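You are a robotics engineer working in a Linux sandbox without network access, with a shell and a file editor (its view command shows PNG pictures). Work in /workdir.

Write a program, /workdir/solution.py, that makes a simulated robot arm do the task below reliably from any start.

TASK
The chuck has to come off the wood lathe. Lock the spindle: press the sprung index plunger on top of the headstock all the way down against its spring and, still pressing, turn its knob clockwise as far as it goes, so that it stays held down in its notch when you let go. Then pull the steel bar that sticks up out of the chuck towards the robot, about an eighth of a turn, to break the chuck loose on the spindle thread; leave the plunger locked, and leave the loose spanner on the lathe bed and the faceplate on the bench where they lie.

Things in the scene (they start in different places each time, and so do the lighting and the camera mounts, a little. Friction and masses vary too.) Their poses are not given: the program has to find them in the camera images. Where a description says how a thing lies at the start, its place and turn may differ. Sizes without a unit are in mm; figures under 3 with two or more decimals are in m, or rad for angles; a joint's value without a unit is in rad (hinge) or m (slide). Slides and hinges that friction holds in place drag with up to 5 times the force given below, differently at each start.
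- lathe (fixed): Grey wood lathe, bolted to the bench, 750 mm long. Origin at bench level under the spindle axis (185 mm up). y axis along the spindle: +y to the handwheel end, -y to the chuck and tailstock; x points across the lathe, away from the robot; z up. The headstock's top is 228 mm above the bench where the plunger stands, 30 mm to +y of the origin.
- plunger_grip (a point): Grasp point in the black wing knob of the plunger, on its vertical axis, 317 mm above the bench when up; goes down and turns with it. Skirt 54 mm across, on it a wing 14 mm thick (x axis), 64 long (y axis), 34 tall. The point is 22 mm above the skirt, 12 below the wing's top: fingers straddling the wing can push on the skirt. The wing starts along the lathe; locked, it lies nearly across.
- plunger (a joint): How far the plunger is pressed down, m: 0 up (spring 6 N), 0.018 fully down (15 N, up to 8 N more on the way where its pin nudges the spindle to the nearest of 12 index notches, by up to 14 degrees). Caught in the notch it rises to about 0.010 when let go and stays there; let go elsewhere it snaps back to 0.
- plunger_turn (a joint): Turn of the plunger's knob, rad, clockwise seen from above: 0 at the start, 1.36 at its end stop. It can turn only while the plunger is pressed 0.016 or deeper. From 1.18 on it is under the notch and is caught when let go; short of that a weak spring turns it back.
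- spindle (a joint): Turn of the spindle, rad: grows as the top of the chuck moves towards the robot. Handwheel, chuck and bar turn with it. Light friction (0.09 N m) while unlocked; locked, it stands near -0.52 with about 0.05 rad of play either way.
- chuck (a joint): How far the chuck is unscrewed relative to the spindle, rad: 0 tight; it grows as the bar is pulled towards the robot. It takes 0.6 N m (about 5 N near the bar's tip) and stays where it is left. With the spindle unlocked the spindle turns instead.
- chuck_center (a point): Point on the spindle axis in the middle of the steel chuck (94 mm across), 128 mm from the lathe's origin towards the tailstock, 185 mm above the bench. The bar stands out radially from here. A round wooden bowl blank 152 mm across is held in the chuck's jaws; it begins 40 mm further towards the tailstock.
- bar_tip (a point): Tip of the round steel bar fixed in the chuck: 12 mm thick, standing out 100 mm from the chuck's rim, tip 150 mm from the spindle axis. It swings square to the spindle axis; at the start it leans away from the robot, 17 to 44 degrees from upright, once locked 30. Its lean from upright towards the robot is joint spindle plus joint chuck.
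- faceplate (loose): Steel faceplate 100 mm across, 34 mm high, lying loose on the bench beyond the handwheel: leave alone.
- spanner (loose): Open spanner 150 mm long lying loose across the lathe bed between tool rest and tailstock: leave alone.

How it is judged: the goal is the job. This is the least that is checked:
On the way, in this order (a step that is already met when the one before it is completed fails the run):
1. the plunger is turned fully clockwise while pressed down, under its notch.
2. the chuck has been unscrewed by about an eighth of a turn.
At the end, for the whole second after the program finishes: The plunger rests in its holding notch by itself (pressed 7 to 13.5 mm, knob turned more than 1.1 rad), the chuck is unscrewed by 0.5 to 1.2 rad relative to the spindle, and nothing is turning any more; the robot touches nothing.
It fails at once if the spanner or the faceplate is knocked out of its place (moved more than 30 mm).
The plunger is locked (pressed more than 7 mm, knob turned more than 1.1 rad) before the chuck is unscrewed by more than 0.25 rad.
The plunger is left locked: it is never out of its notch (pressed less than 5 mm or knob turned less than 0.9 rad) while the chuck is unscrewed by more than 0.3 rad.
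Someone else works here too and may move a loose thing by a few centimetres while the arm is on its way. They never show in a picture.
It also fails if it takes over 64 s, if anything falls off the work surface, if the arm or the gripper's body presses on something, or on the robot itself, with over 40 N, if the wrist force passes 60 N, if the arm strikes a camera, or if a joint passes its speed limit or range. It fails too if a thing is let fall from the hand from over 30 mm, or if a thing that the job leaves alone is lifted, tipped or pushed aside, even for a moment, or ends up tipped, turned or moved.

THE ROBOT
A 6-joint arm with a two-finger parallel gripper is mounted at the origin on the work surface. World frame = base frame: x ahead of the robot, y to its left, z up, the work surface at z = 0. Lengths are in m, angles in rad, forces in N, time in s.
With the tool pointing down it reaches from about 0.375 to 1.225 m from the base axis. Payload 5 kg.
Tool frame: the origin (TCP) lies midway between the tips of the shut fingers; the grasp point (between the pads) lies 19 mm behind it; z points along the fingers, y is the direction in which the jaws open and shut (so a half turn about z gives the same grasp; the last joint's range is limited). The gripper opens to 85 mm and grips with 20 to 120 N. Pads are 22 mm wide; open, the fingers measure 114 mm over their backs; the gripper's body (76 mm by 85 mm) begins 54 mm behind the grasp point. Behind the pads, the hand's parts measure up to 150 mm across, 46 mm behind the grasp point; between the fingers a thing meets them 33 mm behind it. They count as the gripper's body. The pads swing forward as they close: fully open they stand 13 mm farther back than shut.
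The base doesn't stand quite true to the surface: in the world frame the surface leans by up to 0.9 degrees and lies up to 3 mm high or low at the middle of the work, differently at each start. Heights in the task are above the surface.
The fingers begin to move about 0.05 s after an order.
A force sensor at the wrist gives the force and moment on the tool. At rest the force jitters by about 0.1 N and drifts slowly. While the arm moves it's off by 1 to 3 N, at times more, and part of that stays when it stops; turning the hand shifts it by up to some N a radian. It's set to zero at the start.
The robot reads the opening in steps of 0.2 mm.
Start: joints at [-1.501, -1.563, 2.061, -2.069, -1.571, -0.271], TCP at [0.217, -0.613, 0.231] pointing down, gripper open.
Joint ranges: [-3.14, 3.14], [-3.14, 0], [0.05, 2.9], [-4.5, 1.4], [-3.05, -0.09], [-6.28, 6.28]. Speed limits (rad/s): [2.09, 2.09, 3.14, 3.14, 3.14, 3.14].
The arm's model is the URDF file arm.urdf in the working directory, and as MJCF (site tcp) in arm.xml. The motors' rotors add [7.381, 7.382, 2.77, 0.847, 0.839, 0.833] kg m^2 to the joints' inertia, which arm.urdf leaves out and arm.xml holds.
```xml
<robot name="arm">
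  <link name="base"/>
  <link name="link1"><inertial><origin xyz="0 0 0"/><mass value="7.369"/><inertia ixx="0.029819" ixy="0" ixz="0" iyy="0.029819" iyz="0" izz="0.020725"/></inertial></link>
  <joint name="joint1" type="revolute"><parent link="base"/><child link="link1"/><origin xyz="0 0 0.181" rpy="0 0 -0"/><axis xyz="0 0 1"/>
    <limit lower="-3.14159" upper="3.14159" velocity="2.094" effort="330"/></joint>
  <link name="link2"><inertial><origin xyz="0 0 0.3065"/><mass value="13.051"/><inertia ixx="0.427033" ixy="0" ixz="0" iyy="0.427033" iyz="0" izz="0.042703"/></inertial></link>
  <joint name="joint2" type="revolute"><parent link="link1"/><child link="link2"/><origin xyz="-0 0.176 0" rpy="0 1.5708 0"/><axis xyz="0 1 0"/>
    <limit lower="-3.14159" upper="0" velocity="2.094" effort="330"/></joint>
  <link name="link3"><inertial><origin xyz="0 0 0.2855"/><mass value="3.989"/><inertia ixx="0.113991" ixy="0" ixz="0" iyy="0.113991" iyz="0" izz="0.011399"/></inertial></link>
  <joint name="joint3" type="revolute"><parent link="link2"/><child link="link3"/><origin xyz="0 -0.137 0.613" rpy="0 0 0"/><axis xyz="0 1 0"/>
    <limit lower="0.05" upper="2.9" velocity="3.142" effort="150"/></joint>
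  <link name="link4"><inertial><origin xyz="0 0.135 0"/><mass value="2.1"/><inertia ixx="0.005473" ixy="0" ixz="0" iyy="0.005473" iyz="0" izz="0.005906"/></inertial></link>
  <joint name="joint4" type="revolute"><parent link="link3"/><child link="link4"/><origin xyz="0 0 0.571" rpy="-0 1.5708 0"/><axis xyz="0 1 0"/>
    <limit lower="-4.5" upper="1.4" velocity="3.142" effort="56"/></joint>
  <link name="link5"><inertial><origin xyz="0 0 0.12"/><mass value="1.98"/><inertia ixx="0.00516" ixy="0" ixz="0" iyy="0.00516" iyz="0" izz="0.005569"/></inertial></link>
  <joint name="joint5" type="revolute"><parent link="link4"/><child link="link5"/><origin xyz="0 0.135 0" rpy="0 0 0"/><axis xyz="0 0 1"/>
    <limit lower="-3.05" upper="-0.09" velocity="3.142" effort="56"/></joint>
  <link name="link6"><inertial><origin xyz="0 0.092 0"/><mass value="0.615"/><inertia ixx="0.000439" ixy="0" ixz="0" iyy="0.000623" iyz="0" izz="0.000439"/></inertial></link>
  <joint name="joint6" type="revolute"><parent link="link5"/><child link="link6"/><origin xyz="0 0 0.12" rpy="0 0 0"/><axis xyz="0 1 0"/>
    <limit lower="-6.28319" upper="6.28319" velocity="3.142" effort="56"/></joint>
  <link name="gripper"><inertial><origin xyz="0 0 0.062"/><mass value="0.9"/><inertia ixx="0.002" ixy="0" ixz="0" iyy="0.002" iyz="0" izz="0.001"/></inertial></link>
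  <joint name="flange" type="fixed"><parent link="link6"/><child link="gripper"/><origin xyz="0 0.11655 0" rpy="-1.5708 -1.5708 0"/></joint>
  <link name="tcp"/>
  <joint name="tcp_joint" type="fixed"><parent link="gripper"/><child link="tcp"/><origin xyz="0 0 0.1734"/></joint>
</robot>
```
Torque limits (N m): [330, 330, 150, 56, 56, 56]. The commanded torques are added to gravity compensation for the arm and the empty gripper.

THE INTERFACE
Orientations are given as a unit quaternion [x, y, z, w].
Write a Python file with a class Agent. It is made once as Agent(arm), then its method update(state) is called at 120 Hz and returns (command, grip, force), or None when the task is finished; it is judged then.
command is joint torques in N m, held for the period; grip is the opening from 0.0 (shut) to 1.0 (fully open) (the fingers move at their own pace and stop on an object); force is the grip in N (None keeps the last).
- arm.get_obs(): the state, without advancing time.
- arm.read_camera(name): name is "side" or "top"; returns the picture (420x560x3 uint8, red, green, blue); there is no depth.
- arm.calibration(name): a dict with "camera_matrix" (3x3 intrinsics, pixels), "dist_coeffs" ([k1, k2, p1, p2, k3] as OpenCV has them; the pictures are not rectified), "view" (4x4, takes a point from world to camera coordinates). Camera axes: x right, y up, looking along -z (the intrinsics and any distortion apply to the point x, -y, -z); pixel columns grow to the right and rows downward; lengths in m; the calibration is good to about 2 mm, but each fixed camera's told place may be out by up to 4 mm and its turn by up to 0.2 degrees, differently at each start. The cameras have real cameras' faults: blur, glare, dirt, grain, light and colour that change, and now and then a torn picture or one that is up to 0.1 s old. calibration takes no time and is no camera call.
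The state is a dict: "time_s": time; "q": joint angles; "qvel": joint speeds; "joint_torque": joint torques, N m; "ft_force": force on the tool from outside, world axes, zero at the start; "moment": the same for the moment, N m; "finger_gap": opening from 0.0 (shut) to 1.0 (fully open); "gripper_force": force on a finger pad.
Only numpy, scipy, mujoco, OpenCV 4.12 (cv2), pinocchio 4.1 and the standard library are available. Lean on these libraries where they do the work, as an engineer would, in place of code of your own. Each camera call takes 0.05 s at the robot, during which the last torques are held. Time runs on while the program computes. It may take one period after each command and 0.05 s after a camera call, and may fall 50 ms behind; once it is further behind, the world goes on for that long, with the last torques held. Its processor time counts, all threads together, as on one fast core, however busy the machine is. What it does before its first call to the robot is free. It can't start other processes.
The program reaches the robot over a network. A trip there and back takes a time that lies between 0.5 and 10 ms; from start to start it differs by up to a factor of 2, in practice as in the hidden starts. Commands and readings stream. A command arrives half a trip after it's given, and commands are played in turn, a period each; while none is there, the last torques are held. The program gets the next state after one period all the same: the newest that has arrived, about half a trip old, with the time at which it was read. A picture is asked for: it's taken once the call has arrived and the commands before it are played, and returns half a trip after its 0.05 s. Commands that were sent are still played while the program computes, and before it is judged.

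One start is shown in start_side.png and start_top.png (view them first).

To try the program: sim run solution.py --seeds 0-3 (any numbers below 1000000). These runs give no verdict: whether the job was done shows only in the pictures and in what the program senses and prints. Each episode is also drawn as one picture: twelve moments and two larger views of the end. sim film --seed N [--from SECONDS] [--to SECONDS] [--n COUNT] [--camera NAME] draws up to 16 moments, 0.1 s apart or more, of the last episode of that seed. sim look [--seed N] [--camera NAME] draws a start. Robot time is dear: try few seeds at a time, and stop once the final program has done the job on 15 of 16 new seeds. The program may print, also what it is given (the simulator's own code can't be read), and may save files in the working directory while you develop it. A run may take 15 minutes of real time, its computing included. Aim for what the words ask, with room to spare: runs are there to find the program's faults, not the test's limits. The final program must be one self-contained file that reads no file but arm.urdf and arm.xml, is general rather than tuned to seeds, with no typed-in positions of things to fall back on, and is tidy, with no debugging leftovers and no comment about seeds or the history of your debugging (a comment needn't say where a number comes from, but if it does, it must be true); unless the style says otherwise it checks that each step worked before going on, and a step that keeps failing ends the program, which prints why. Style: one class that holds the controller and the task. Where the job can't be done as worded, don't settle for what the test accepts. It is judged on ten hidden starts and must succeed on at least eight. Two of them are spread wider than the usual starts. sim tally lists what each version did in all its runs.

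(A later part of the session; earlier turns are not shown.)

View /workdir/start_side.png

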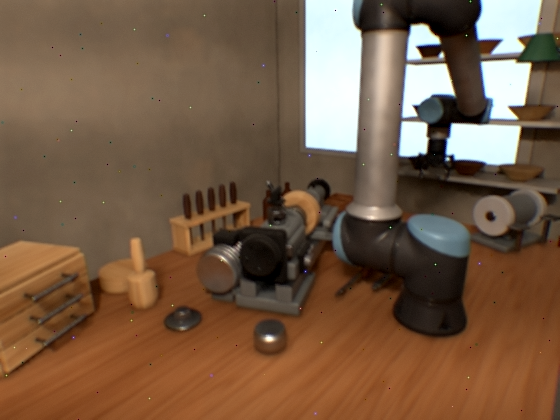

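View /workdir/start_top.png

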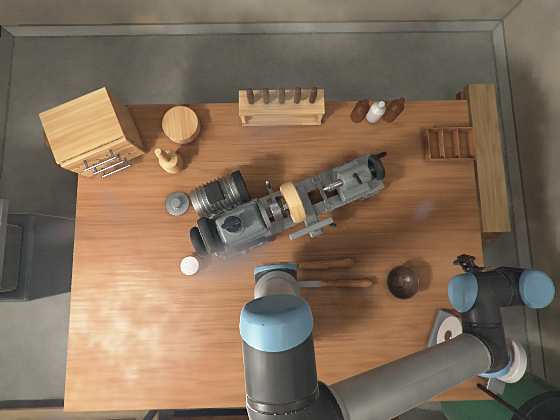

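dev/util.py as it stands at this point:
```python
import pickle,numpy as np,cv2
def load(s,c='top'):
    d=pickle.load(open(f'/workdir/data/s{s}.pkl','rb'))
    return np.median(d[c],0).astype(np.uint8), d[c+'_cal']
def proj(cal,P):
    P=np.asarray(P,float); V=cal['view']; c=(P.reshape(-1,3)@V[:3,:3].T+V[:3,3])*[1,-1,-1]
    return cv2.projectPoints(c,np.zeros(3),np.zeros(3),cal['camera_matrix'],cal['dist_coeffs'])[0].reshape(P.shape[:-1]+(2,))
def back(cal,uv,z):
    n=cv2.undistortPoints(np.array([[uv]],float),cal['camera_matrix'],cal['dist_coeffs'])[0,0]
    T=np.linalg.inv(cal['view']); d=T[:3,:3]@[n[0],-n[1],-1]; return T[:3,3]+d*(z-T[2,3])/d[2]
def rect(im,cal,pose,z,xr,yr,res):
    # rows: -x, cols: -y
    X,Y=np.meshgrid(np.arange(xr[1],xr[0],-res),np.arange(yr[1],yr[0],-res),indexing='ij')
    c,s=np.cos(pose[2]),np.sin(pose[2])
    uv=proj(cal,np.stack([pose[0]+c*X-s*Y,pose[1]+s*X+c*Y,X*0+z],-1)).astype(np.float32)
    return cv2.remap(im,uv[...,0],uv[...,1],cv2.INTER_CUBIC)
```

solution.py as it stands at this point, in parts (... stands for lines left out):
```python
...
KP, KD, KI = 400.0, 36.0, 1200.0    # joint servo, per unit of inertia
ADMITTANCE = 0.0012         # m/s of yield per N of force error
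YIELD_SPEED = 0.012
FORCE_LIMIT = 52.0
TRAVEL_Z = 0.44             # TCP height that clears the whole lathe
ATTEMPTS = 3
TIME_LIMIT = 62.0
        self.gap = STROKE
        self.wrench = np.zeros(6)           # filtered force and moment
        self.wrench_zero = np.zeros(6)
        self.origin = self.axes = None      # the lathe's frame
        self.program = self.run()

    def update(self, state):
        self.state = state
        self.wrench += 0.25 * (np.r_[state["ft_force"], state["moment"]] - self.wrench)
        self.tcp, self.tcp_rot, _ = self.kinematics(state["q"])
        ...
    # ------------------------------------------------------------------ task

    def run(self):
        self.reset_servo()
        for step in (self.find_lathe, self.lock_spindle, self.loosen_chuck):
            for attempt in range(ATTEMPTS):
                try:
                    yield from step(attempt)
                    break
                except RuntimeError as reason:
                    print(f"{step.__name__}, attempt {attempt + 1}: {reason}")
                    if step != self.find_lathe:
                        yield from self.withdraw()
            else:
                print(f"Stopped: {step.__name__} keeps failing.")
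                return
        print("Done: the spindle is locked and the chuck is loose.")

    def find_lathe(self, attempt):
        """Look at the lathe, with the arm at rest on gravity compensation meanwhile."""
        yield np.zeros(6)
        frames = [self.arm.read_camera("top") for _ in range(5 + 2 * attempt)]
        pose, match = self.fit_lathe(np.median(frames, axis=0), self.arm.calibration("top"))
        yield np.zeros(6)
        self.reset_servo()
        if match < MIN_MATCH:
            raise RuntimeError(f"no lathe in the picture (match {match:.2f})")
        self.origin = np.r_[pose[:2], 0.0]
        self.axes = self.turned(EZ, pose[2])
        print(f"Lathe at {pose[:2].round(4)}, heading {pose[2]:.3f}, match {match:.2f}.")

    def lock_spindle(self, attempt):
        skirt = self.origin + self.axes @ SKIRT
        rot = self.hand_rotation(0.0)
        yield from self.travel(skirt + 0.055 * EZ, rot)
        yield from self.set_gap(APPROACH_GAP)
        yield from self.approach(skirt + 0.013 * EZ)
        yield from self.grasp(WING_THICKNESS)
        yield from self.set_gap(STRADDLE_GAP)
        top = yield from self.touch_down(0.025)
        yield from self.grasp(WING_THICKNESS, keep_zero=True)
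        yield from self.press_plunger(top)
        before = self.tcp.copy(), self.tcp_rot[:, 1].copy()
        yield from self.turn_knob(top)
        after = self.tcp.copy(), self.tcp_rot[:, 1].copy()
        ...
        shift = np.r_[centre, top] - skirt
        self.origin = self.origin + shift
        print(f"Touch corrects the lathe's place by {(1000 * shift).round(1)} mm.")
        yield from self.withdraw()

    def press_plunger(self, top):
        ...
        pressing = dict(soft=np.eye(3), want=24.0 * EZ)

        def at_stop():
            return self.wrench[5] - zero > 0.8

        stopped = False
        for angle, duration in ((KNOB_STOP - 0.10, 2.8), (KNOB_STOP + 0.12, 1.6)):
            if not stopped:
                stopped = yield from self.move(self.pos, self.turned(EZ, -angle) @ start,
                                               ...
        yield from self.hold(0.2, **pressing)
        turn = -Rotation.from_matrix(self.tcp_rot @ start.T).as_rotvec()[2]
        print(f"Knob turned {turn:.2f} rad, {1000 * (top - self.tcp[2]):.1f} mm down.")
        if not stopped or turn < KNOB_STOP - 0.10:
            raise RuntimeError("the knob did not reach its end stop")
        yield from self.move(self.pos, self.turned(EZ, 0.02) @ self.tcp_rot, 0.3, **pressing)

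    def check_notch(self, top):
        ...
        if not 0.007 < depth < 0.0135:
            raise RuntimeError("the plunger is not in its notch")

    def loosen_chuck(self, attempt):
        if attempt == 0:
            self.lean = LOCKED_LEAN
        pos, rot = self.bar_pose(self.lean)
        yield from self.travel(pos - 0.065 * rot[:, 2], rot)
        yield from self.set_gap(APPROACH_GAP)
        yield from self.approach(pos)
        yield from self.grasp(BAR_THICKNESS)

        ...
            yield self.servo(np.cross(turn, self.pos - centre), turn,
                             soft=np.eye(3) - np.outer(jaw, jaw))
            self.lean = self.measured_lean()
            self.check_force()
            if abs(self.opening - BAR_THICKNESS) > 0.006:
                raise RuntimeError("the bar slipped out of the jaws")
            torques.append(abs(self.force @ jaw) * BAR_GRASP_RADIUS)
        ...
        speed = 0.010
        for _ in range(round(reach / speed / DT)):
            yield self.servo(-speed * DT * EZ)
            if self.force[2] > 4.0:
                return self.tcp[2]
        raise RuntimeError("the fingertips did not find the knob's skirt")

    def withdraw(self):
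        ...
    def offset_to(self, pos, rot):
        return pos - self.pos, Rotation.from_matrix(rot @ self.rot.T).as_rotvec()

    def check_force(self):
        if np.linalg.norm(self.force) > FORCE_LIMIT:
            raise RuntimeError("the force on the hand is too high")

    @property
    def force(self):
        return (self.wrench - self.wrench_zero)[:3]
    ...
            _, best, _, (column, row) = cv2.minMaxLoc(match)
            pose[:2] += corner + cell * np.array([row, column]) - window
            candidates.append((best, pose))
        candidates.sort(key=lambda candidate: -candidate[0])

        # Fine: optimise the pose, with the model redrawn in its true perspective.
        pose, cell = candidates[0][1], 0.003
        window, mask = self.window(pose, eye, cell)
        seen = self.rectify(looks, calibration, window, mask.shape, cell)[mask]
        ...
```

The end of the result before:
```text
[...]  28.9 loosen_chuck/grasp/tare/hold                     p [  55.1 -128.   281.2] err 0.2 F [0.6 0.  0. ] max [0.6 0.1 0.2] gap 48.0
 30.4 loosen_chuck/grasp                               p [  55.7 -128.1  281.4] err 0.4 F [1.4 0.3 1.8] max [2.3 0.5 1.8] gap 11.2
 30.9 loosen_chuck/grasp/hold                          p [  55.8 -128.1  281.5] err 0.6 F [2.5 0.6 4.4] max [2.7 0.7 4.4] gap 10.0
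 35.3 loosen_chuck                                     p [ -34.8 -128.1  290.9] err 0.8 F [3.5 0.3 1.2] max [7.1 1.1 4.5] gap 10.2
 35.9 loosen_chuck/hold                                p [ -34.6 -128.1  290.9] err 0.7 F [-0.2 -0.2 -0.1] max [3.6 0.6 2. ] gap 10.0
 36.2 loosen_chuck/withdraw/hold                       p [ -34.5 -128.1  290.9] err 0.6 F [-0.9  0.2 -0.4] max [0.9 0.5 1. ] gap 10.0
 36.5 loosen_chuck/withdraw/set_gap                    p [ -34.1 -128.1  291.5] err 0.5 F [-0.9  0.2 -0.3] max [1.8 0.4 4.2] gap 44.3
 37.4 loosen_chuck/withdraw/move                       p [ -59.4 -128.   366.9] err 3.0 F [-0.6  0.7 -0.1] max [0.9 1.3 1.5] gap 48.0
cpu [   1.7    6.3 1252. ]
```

View /workdir/pics/film_17_2.png

View /workdir/pics/plot.png

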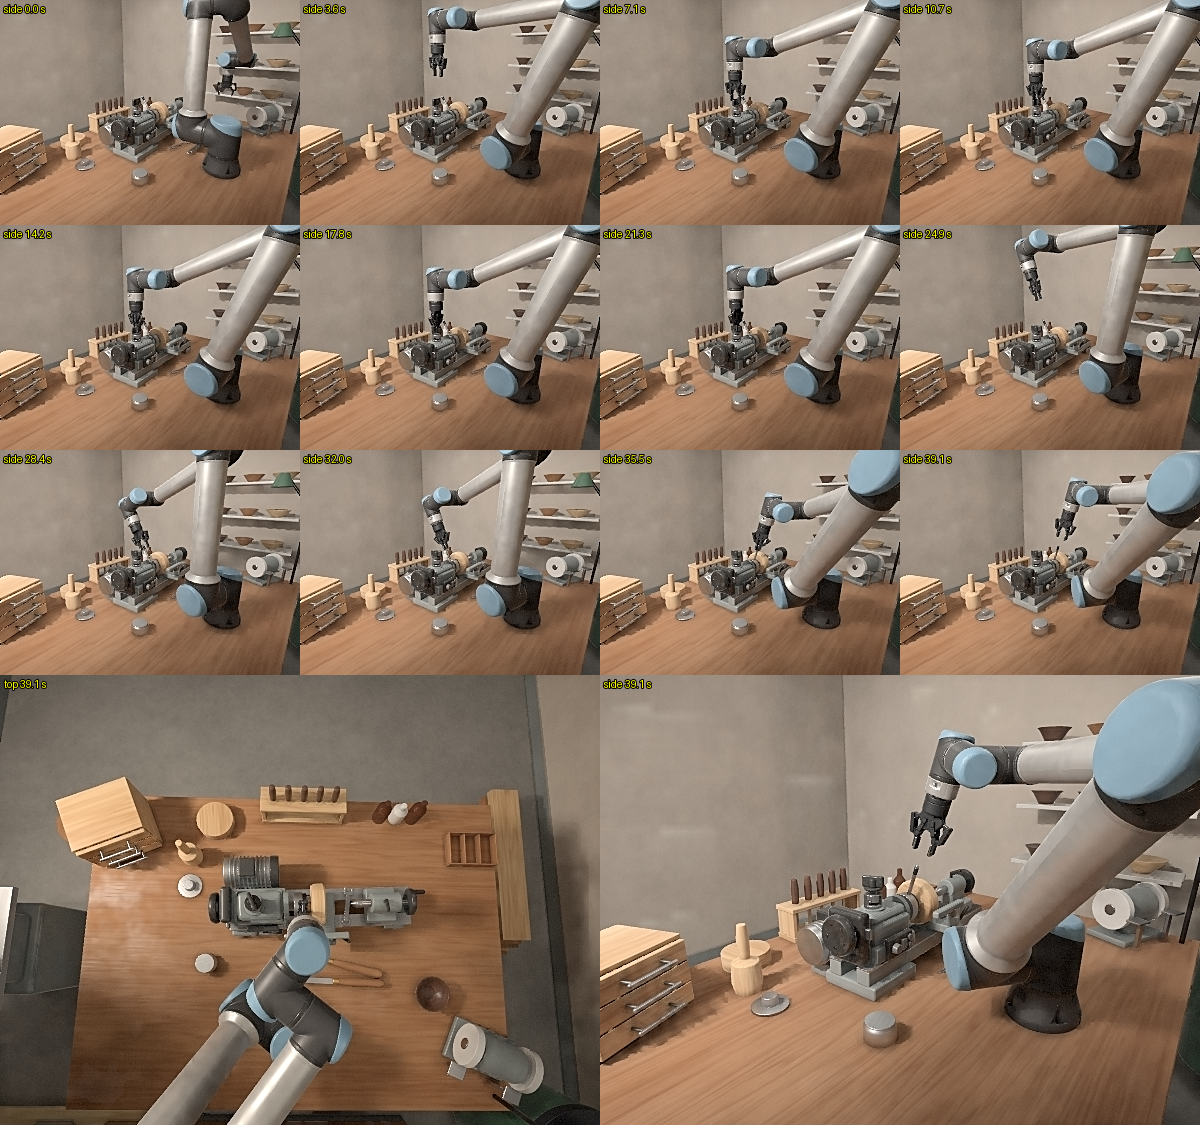

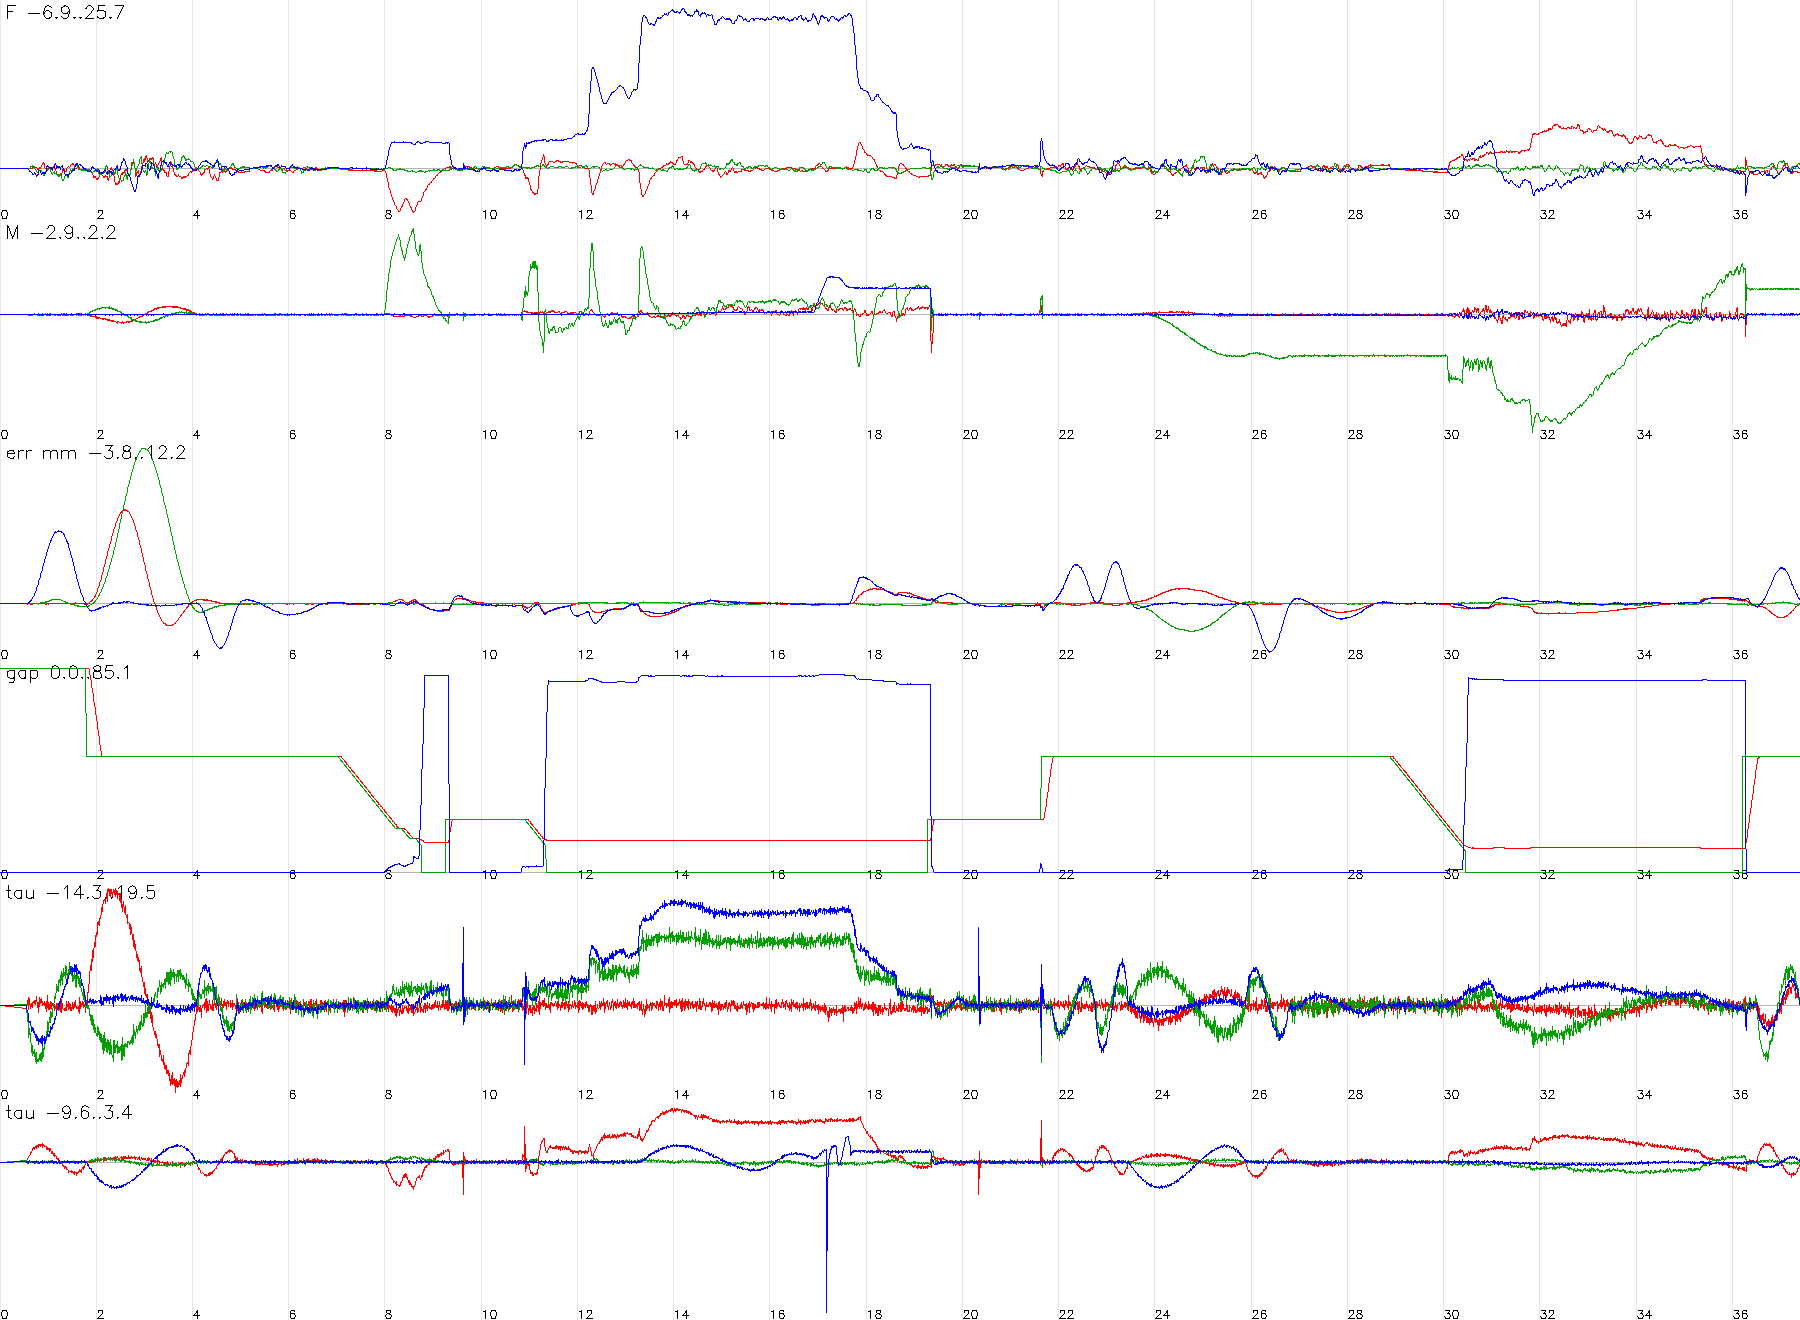

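```bash
cd /workdir; python - <<'E'
s=open('solution.py').read()
def rep(a,b):
    global s
    assert s.count(a)==1,a
    s=s.replace(a,b)
rep('''            if self.force[2] > 4.0:
                return self.tcp[2]
''','''            if self.force[2] > TOUCH_FORCE:
                yield from self.hold(0.3, soft=np.outer(EZ, EZ), want=TOUCH_FORCE * EZ)
                if self.force[2] > 0.6 * TOUCH_FORCE:       # still there at rest: not noise
                    return self.tcp[2]
''')
rep('FORCE_LIMIT = 52.0\n',"TOUCH_FORCE = 2.5           # well below the plunger spring's preload\nFORCE_LIMIT = 52.0\n")
rep('zero > 0.8','zero > 0.6')
rep('((KNOB_STOP - 0.10, 2.8), (KNOB_STOP + 0.12, 1.6))','((KNOB_STOP - 0.08, 2.6), (KNOB_STOP + 0.25, 2.2))')
rep('''        if not stopped or turn < KNOB_STOP - 0.10:
''','''        if not stopped or turn < KNOB_STOP - 0.06:
            yield from self.move(self.pos, start, 2.0, **pressing)
''')
rep('self.turned(EZ, 0.02) @ self.tcp_rot, 0.3','self.turned(EZ, 0.03) @ self.tcp_rot, 0.3')
rep('''        self.reset_servo()
        for step in''','''        self.reset_servo()
        self.lookout = np.r_[self.pos[:2], TRAVEL_Z], self.rot
        for step in''')
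rep('''        self.origin = self.axes = None      # the lathe's frame
''','''        self.origin = self.axes = None      # the lathe's frame
        self.lookout = None                 # a pose that leaves the camera's view free
        self.knob_felt = False
        self.lean = LOCKED_LEAN             # the bar's lean once the spindle is locked
''')
rep('''        if attempt == 0:
            self.lean = LOCKED_LEAN
''','')
rep('''    def lock_spindle(self, attempt):
''','''    def lock_spindle(self):
        if self.origin is None:
            yield from self.find_lathe()
''')
rep('''        yield from self.set_gap(APPROACH_GAP)
        yield from self.approach(skirt + 0.013 * EZ)
        yield from self.grasp(WING_THICKNESS)
''','''        try:
            yield from self.approach(skirt + 0.013 * EZ)
            yield from self.grasp(WING_THICKNESS)
        except RuntimeError:
            self.origin = None              # the knob is not where it was seen: look again
            raise
''')
rep("        self.knob_felt = False\n","")
rep('''        yield from self.set_gap(APPROACH_GAP)
        yield from self.approach(pos)''','''        yield from self.approach(pos)''')
rep('def loosen_chuck(self, attempt)','def loosen_chuck(self)')
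rep('''(self.find_lathe, self.lock_spindle, self.loosen_chuck)''','(self.lock_spindle, self.loosen_chuck)')
rep('step(attempt)','step()')
rep('''                    if step != self.find_lathe:
                        yield from self.withdraw()
''','''                    yield from self.withdraw()
''')
rep('''    def find_lathe(self, attempt):
        """Look at the lathe, with the arm at rest on gravity compensation meanwhile."""
''','''    def find_lathe(self):
        """Look at the lathe, with the arm at rest on gravity compensation meanwhile."""
        if np.linalg.norm((self.pos - self.lookout[0])[:2]) > 0.05:
            yield from self.travel(*self.lookout)
            yield from self.hold(0.4)
''')
rep('range(5 + 2 * attempt)','range(7)')
rep('''    def lock_spindle(self):
''','''    def lock_spindle(self):
        """Press the plunger, turn it into its notch, and learn the lathe's exact place from it."""
''')
rep('''    def loosen_chuck(self):
''','''    def loosen_chuck(self):
        """Grip the bar end-on and swing it towards the robot."""
''')
rep('''            self.check_force()
''','''            if np.linalg.norm(self.force) > FORCE_LIMIT:
                raise RuntimeError("the bar does not give")
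''')
rep('''    def check_force(self):
        if np.linalg.norm(self.force) > FORCE_LIMIT:
            raise RuntimeError("the force on the hand is too high")

''','')
rep('''        candidates.sort(key=lambda candidate: -candidate[0])
''','')
rep('candidates[0][1], 0.003','max(candidates, key=lambda candidate: candidate[0])[1], 0.003')
open('solution.py','w').write(s)
E
mkdir -p data/look; for s in $(seq 100 139); do f=$(sim look --seed $s --camera top | awk '{print $2}'); mv $f data/look/$s.png; done
python - <<'E'
import sys; sys.path.insert(0,'dev')
from util import *; import solution; from solution import *
import builtins
a=Agent(None)
C=[]
def mx(*x,**k):
    if 'key' in k: C[:]=sorted(x[0],key=lambda c:-c[0])
    return builtins.max(*x,**k)
solution.max=mx
cal=load(14)[1]
for s in list(range(16))+list(range(100,140)):
    im,c=load(s) if s<16 else (cv2.imread(f'data/look/{s}.png')[...,::-1],cal)
    p,m=a.fit_lathe(im,c); alt=next(x[0] for x in C if abs(x[1][2]-C[0][1][2])>.25)
    print(s,p.round(3),round(m,2),'coarse %.2f alt %.2f'%(C[0][0],alt))
im=load(3)[0].copy(); im[125:235,190:430]=im[290:400,70:310][:, :]; print('no lathe',a.fit_lathe(im,load(3)[1]))
for o,h in (((.356,.234),.53),((.32,.15),.4),((.36,.1),0),((.40,.1),-.5),((.3,.25),.8),((.7,.2),-.6)):
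    a.origin=np.r_[o,0]; a.axes=a.turned(EZ,h); q=np.array([-.2,-1.7,2.,-1.9,-1.57,-0.27])
    for lean,back_ in ((-.52,.065),(.315,0),(.315,.08)):
        p,r=a.bar_pose(lean); q=a.inverse_kinematics(p-back_*r[:,2],r,q,60); print(o,h,lean,q.round(2))
E
```

```bash
cd /workdir; cat solution.py dev/wrap.txt > dev/logged.py; sim run dev/logged.py --seeds 7-9 | tee dev/o.txt; sim run dev/logged.py --seeds 11 | tee -a dev/o.txt
```

```text
0 [ 0.552  0.044 -0.372] 0.58 coarse 0.87 alt 0.24
1 [ 0.488  0.069 -0.084] 0.65 coarse 0.94 alt 0.21
2 [0.466 0.114 0.051] 0.63 coarse 0.78 alt 0.20
3 [0.535 0.09  0.128] 0.62 coarse 0.87 alt 0.21
4 [0.595 0.062 0.173] 0.63 coarse 0.85 alt 0.20
5 [0.576 0.098 0.119] 0.61 coarse 0.86 alt 0.26
6 [ 0.474 -0.019  0.155] 0.63 coarse 0.92 alt 0.20
7 [0.405 0.13  0.375] 0.63 coarse 0.64 alt 0.37
8 [0.355 0.232 0.537] 0.59 coarse 0.55 alt 0.27
9 [0.51  0.041 0.398] 0.59 coarse 0.74 alt 0.22
10 [ 0.571 -0.004 -0.146] 0.65 coarse 1.12 alt 0.21
11 [0.435 0.151 0.11 ] 0.51 coarse 0.60 alt 0.25
12 [ 0.58   0.133 -0.332] 0.56 coarse 0.78 alt 0.32
13 [0.587 0.115 0.058] 0.58 coarse 0.86 alt 0.23
14 [0.451 0.106 0.421] 0.62 coarse 0.77 alt 0.30
15 [0.501 0.094 0.057] 0.63 coarse 0.86 alt 0.24
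100 [ 0.469  0.204 -0.122] 0.56 coarse 0.63 alt 0.20
101 [ 0.487 -0.054  0.064] 0.58 coarse 0.96 alt 0.21
102 [ 0.542  0.144 -0.225] 0.55 coarse 0.78 alt 0.29
103 [0.541 0.142 0.162] 0.53 coarse 0.72 alt 0.20
104 [ 0.494  0.047 -0.397] 0.66 coarse 0.87 alt 0.23
105 [ 0.532  0.156 -0.234] 0.59 coarse 0.82 alt 0.26
106 [0.524 0.002 0.314] 0.58 coarse 0.76 alt 0.32
107 [ 0.568  0.065 -0.001] 0.58 coarse 0.94 alt 0.27
108 [ 0.452  0.015 -0.116] 0.6 coarse 0.86 alt 0.29
109 [ 0.484  0.163 -0.169] 0.59 coarse 0.76 alt 0.23
110 [0.424 0.064 0.457] 0.6 coarse 0.67 alt 0.26
111 [ 0.491  0.096 -0.082] 0.67 coarse 0.92 alt 0.22
112 [0.535 0.081 0.089] 0.61 coarse 0.81 alt 0.20
113 [ 0.505 -0.106 -0.23 ] 0.63 coarse 0.97 alt 0.29
114 [ 0.448 -0.136  0.111] 0.53 coarse 0.72 alt 0.27
115 [0.466 0.027 0.255] 0.57 coarse 0.67 alt 0.19
116 [0.427 0.168 0.359] 0.5 coarse 0.64 alt 0.29
117 [ 0.572  0.193 -0.136] 0.53 coarse 0.72 alt 0.21
118 [ 0.466  0.063 -0.124] 0.62 coarse 0.76 alt 0.21
119 [ 0.538  0.085 -0.45 ] 0.56 coarse 0.70 alt 0.32
120 [ 0.489 -0.088  0.088] 0.54 coarse 0.72 alt 0.18
121 [0.501 0.104 0.189] 0.63 coarse 0.84 alt 0.20
122 [ 0.519 -0.104 -0.093] 0.61 coarse 0.94 alt 0.24
123 [ 0.568 -0.111 -0.212] 0.5 coarse 0.69 alt 0.20
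124 [0.512 0.023 0.01 ] 0.64 coarse 0.95 alt 0.24
125 [ 0.537  0.162 -0.186] 0.52 coarse 0.70 alt 0.27
126 [0.414 0.209 0.294] 0.57 coarse 0.66 alt 0.25
127 [0.397 0.101 0.248] 0.62 coarse 0.67 alt 0.28
128 [ 0.512  0.178 -0.241] 0.62 coarse 0.75 alt 0.24
129 [0.541 0.004 0.337] 0.63 coarse 0.99 alt 0.25
130 [ 0.442 -0.049 -0.088] 0.6 coarse 0.86 alt 0.20
131 [0.425 0.097 0.22 ] 0.61 coarse 0.72 alt 0.24
132 [0.537 0.128 0.208] 0.64 coarse 0.95 alt 0.21
133 [ 0.522 -0.034 -0.223] 0.61 coarse 1.00 alt 0.27
134 [ 0.51   0.114 -0.05 ] 0.6 coarse 0.72 alt 0.20
135 [0.534 0.124 0.029] 0.6 coarse 0.76 alt 0.22
136 [ 0.444  0.059 -0.19 ] 0.6 coarse 0.72 alt 0.22
137 [ 0.463 -0.002  0.368] 0.63 coarse 0.81 alt 0.32
138 [0.435 0.167 0.636] 0.59 coarse 0.72 alt 0.20
139 [ 0.505  0.154 -0.408] 0.62 coarse 0.72 alt 0.28
no lathe (array([ 0.4355957 , -0.069427  ,  0.01146893]), np.float64(0.19543790729652874))
(0.356, 0.234) 0.53 -0.52 [ 0.11 -1.6   1.86 -1.35 -1.78 -1.94]
(0.356, 0.234) 0.53 0.315 [-0.38 -2.31  2.47 -1.93 -1.32 -2.46]
(0.356, 0.234) 0.53 0.315 [-0.46 -2.39  2.35 -1.71 -1.31 -2.54]
(0.32, 0.15) 0.4 -0.52 [-0.09 -1.72  1.97 -1.36 -1.81 -2.  ]
(0.32, 0.15) 0.4 0.315 [-0.81 -2.53  2.5  -1.65 -1.28 -2.76]
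(0.32, 0.15) 0.4 0.315 [-0.95 -2.58  2.36 -1.42 -1.26 -2.91]
(0.36, 0.1) 0 -0.52 [-0.35 -1.72  1.97 -1.33 -1.74 -1.87]
(0.36, 0.1) 0 0.315 [-0.94 -2.6   2.52 -1.68 -1.32 -2.49]
(0.36, 0.1) 0 0.315 [-1.09 -2.66  2.38 -1.44 -1.29 -2.64]
(0.4, 0.1) -0.5 -0.52 [-0.54 -1.79  2.02 -1.28 -1.59 -1.61]
(0.4, 0.1) -0.5 0.315 [-0.63 -2.61  2.54 -1.82 -1.53 -1.7 ]
(0.4, 0.1) -0.5 0.315 [-0.66 -2.65  2.41 -1.64 -1.52 -1.72]
(0.3, 0.25) 0.8 -0.52 [ 0.26 -1.64  1.9  -1.38 -1.83 -2.05]
(0.3, 0.25) 0.8 0.315 [-0.36 -2.34  2.46 -1.83 -1.28 -2.71]
(0.3, 0.25) 0.8 0.315 [-0.45 -2.4   2.34 -1.61 -1.27 -2.81]
(0.7, 0.2) -0.6 -0.52 [-0.26 -1.34  1.57 -1.31 -1.4  -1.27]
(0.7, 0.2) -0.6 0.315 [-0.02 -1.75  2.2  -2.29 -1.74 -1.01]
(0.7, 0.2) -0.6 0.315 [ 0.01 -1.83  2.12 -2.12 -1.75 -0.99]
```

```text
seed 7: ran (39.18 s, 0.52 s of it while the program computed)
  peaks (forces smoothed over 0.04 s; joint_speed as a share of its limit): {'wrist_N': 26.06, 'joint_speed': 0.5}
  printed:
    Lathe at [0.4053 0.1296], heading 0.375, match 0.63.
    Plunger pressed 17.8 mm with 22 N.
    Knob turned 1.41 rad, 17.8 mm down.
    Let go, the plunger rests 9.9 mm down.
    Touch corrects the lathe's place by [-0.3  2.9  2.9] mm.
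    Chuck unscrewed 0.78 rad against 0.7 N m.
    Done: the spindle is locked and the chuck is loose.
    log 54f649
seed 8: ran (39.56 s, 0.51 s of it while the program computed)
  peaks (forces smoothed over 0.04 s; joint_speed as a share of its limit): {'wrist_N': 25.76, 'joint_speed': 0.6}
  printed:
    Lathe at [0.355 0.232], heading 0.537, match 0.59.
    Plunger pressed 17.8 mm with 22 N.
    Knob turned 1.42 rad, 17.8 mm down.
    Let go, the plunger rests 10.0 mm down.
    Touch corrects the lathe's place by [-1.   1.8  0.3] mm.
    Chuck unscrewed 0.78 rad against 0.5 N m.
    Done: the spindle is locked and the chuck is loose.
    log 462827
seed 9: ran (39.97 s, 0.56 s of it while the program computed)
  peaks (forces smoothed over 0.04 s; joint_speed as a share of its limit): {'wrist_N': 25.43, 'joint_speed': 0.41}
  printed:
    Lathe at [0.5097 0.0406], heading 0.399, match 0.60.
    Plunger pressed 18.0 mm with 23 N.
    Knob turned 1.41 rad, 17.9 mm down.
    Let go, the plunger rests 10.0 mm down.
    Touch corrects the lathe's place by [-5.7  2.8 -1. ] mm.
    Chuck unscrewed 0.78 rad against 0.6 N m.
    Done: the spindle is locked and the chuck is loose.
    log 3eba90
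seed 7 drawn, picture: /workdir/pics/film_20_7.png
seed 8 drawn, picture: /workdir/pics/film_20_8.png
seed 9 drawn, picture: /workdir/pics/film_20_9.png
3 run
seed 11: ran (39.98 s, 0.52 s of it while the program computed)
  peaks (forces smoothed over 0.04 s; joint_speed as a share of its limit): {'wrist_N': 25.12, 'joint_speed': 0.57}
  printed:
    Lathe at [0.4352 0.1506], heading 0.109, match 0.51.
    Plunger pressed 17.8 mm with 23 N.
    Knob turned 1.41 rad, 17.8 mm down.
    Let go, the plunger rests 9.9 mm down.
    Touch corrects the lathe's place by [ 4.9  3.6 -3.8] mm.
    Chuck unscrewed 0.78 rad against 1.0 N m.
    Done: the spindle is locked and the chuck is loose.
    log ef8d6c
seed 11 drawn, picture: /workdir/pics/film_21_11.png
1 run
```

View /workdir/pics/film_20_8.png

```bash
cd /workdir; for h in 54f649 462827 3eba90 ef8d6c; do python dev/show.py $h | grep -E "grasp |press|touch_down  |check_notch/hold|loosen_chuck  |grasp/hold|cpu"; echo; done
```

View /workdir/pics/plot.png

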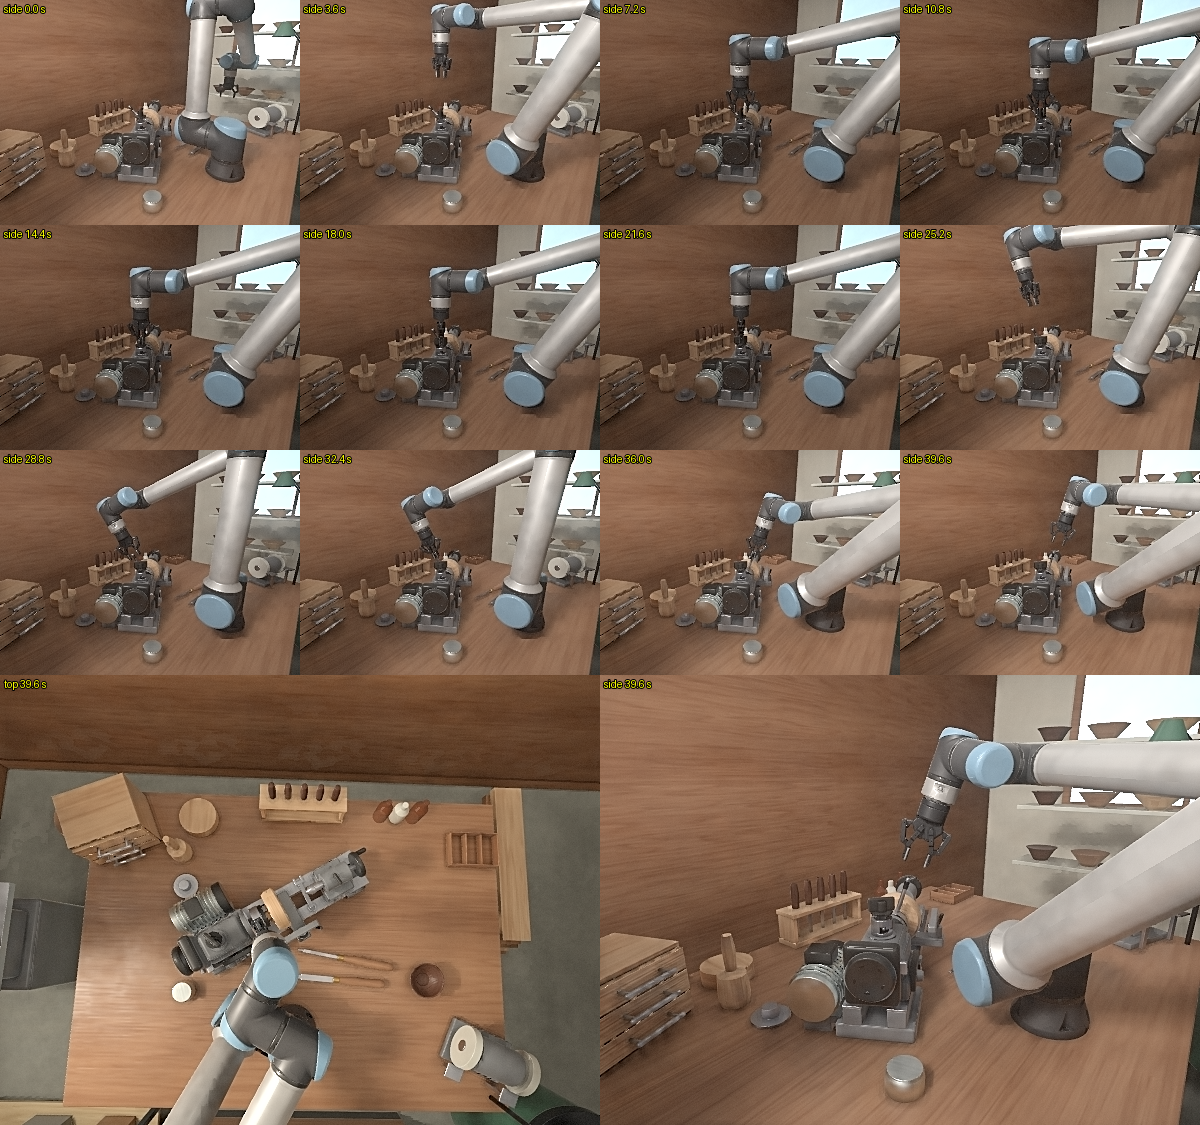

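```text
  8.9 lock_spindle/grasp                               p [ -0.6  27.2 305.2] err 0.2 F [-0.1 -0.3  0.1] max [0.5 0.4 0.3] gap 13.2
  9.4 lock_spindle/grasp/hold                          p [ -0.7  27.2 305.3] err 0.3 F [-0.1  0.2  1.7] max [0.6 0.2 1.9] gap 12.4
 10.8 lock_spindle/touch_down                          p [ -0.8  27.2 295. ] err 0.3 F [0.  0.  2.1] max [0.4 0.5 2.1] gap 21.9
 11.6 lock_spindle/grasp                               p [ -0.4  27.1 294.7] err 0.8 F [-0.5 -0.8  4.1] max [3.2 0.8 4.3] gap 13.4
 12.1 lock_spindle/grasp/hold                          p [ -0.4  27.1 294.8] err 0.2 F [-0.  -1.1  4.3] max [0.5 1.1 4.5] gap 12.9
 13.6 lock_spindle/press_plunger                       p [ -0.   27.  277.2] err 1.7 F [-2.9  1.  21.4] max [ 3.4  1.3 21.4] gap 12.9
 19.3 lock_spindle/check_notch/hold                    p [ -2.8  29.3 285.4] err 2.3 F [-1.   0.3  3.4] max [ 3.7  1.4 23.8] gap 12.9
 21.7 lock_spindle/check_notch/touch_down              p [ -2.4  29.  285. ] err 0.3 F [-0.2  0.3  1.9] max [0.4 0.3 1.9] gap 21.9
 30.6 loosen_chuck/grasp                               p [  55.1 -128.   281.6] err 0.3 F [0.7 0.4 1.7] max [0.8 0.7 2.3] gap 11.2
 31.1 loosen_chuck/grasp/hold                          p [  55.3 -128.   281.7] err 0.5 F [2.1 1.1 3.4] max [2.1 1.1 3.4] gap 10.2
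 35.4 loosen_chuck                                     p [ -34.8 -127.9  290.8] err 0.9 F [ 4.1 -0.2  1.3] max [7.9 1.1 4.1] gap 10.2
cpu [   2.3    8.5 1275.9]

  8.9 lock_spindle/grasp                               p [ -0.   27.9 307.9] err 0.1 F [0.2 0.3 1.3] max [0.6 0.3 1.3] gap 13.2
  9.4 lock_spindle/grasp/hold                          p [ -0.   27.9 308. ] err 0.3 F [-0.1  0.4  3.4] max [0.3 0.5 3.5] gap 12.2
 11.0 lock_spindle/touch_down                          p [ -0.1  27.9 294.9] err 0.2 F [-0.3 -0.1  2.1] max [0.4 0.4 2.1] gap 21.9
 11.8 lock_spindle/grasp                               p [ -0.3  27.8 295.2] err 0.7 F [ 1.1 -0.6  3.9] max [3.8 0.7 4.4] gap 13.4
 12.3 lock_spindle/grasp/hold                          p [ -0.3  27.8 294.9] err 0.7 F [ 0.6 -0.9  4.6] max [1.  0.9 4.6] gap 12.9
 13.8 lock_spindle/press_plunger                       p [  0.   27.7 277.2] err 2.2 F [-3.9  1.4 21.9] max [ 4.8  1.4 21.9] gap 12.9
 19.5 lock_spindle/check_notch/hold                    p [ -2.2  29.5 285.4] err 2.3 F [-1.   0.4  3.3] max [ 4.1  1.2 24.1] gap 12.9
 21.9 lock_spindle/check_notch/touch_down              p [ -1.8  29.4 285. ] err 0.2 F [-0.6  0.7  2.3] max [0.6 0.7 2.3] gap 21.9
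 30.9 loosen_chuck/grasp                               p [  56.2 -128.   281.2] err 0.4 F [2.5 0.8 2.5] max [3.  0.8 2.5] gap 11.2
 31.4 loosen_chuck/grasp/hold                          p [  56.2 -128.1  281.3] err 0.6 F [3.6 1.1 6.6] max [3.6 1.2 6.9] gap 10.2
 35.8 loosen_chuck                                     p [ -34.6 -128.2  291.2] err 0.8 F [3.6 0.2 1.2] max [5.3 1.9 6.8] gap 10.2
cpu [   2.3    7.7 1285.8]

  9.3 lock_spindle/grasp                               p [  1.5  25.1 309.1] err 0.5 F [-4.6  0.4  4.6] max [7.4 0.8 4.7] gap 13.2
  9.8 lock_spindle/grasp/hold                          p [  0.9  25.1 309.4] err 0.6 F [-0.4  0.2  4.4] max [4.6 0.7 4.5] gap 12.2
 11.6 lock_spindle/touch_down                          p [  0.4  25.2 294.9] err 0.5 F [-0.7 -0.3  2. ] max [0.7 0.4 2. ] gap 21.9
 12.3 lock_spindle/grasp                               p [ -0.1  25.1 295.1] err 0.7 F [ 0.3 -0.6  4.3] max [4.5 0.6 5. ] gap 13.4
 12.8 lock_spindle/grasp/hold                          p [ -0.1  25.1 294.8] err 0.6 F [ 0.4 -1.   4.7] max [0.8 1.  4.7] gap 12.9
 14.4 lock_spindle/press_plunger                       p [  0.   24.8 277.1] err 2.7 F [-3.8  1.9 22.5] max [ 5.5  2.9 24.8] gap 12.9
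 20.1 lock_spindle/check_notch/hold                    p [ -5.   29.  285.3] err 2.2 F [-1.   0.6  3. ] max [ 3.5  2.2 23.9] gap 12.9
 22.5 lock_spindle/check_notch/touch_down              p [ -4.6  28.8 284.9] err 0.2 F [0.  0.3 1.2] max [0.4 0.5 1.2] gap 21.9
 31.4 loosen_chuck/grasp                               p [  56.  -128.   281.2] err 0.4 F [1.4 1.5 3.2] max [2.1 1.5 3.2] gap 11.2
 31.9 loosen_chuck/grasp/hold                          p [  55.8 -128.   281.5] err 0.5 F [3.  2.5 6.3] max [3.  2.5 6.3] gap 10.2
 36.2 loosen_chuck                                     p [ -34.8 -128.   291.5] err 0.9 F [ 4.3 -0.   1.3] max [6.1 2.4 6.3] gap 10.2
cpu [   2.3    8.  1406. ]

  8.8 lock_spindle/grasp                               p [ -2.1  27.  312.2] err 0.8 F [ 4.  -0.4  1.2] max [6.9 0.6 2.1] gap 13.2
  9.3 lock_spindle/grasp/hold                          p [ -1.6  27.  311.9] err 0.8 F [ 0.8 -0.4  4.6] max [3.8 0.8 4.7] gap 11.9
 11.4 lock_spindle/touch_down                          p [ -1.6  27.  295. ] err 0.9 F [ 0.2 -0.2  2.1] max [0.6 0.4 2.1] gap 21.9
 12.1 lock_spindle/grasp                               p [ -0.5  26.9 294.9] err 0.9 F [ 1.  -0.1  4.6] max [3.5 0.4 4.6] gap 13.4
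 12.6 lock_spindle/grasp/hold                          p [ -0.5  26.9 294.6] err 0.4 F [ 0.2 -0.5  4.7] max [1.  0.5 4.8] gap 12.9
 14.2 lock_spindle/press_plunger                       p [ -0.   26.7 277.2] err 2.7 F [-4.4 -0.  22.9] max [ 6.7  0.7 24.3] gap 12.9
 19.9 lock_spindle/check_notch/hold                    p [ -3.4  29.5 285.4] err 2.3 F [-1.2 -0.2  3.2] max [ 3.9  0.4 23.7] gap 12.9
 22.3 lock_spindle/check_notch/touch_down              p [ -2.9  29.4 285. ] err 0.3 F [ 0.1 -0.3  2.2] max [0.9 0.5 2.2] gap 21.9
 31.5 loosen_chuck/grasp                               p [  54.3 -128.   282.2] err 0.4 F [0.1 0.5 3.1] max [2.  0.5 3.7] gap 11.2
 32.0 loosen_chuck/grasp/hold                          p [  54.3 -128.1  282.3] err 0.6 F [2.8 0.7 5.5] max [2.8 0.9 5.5] gap 10.2
 36.3 loosen_chuck                                     p [ -35.1 -127.5  291.7] err 1.0 F [8.8 0.2 2.7] max [9.  1.1 5.7] gap 10.2
cpu [  1.1   5.1 930.4]
```

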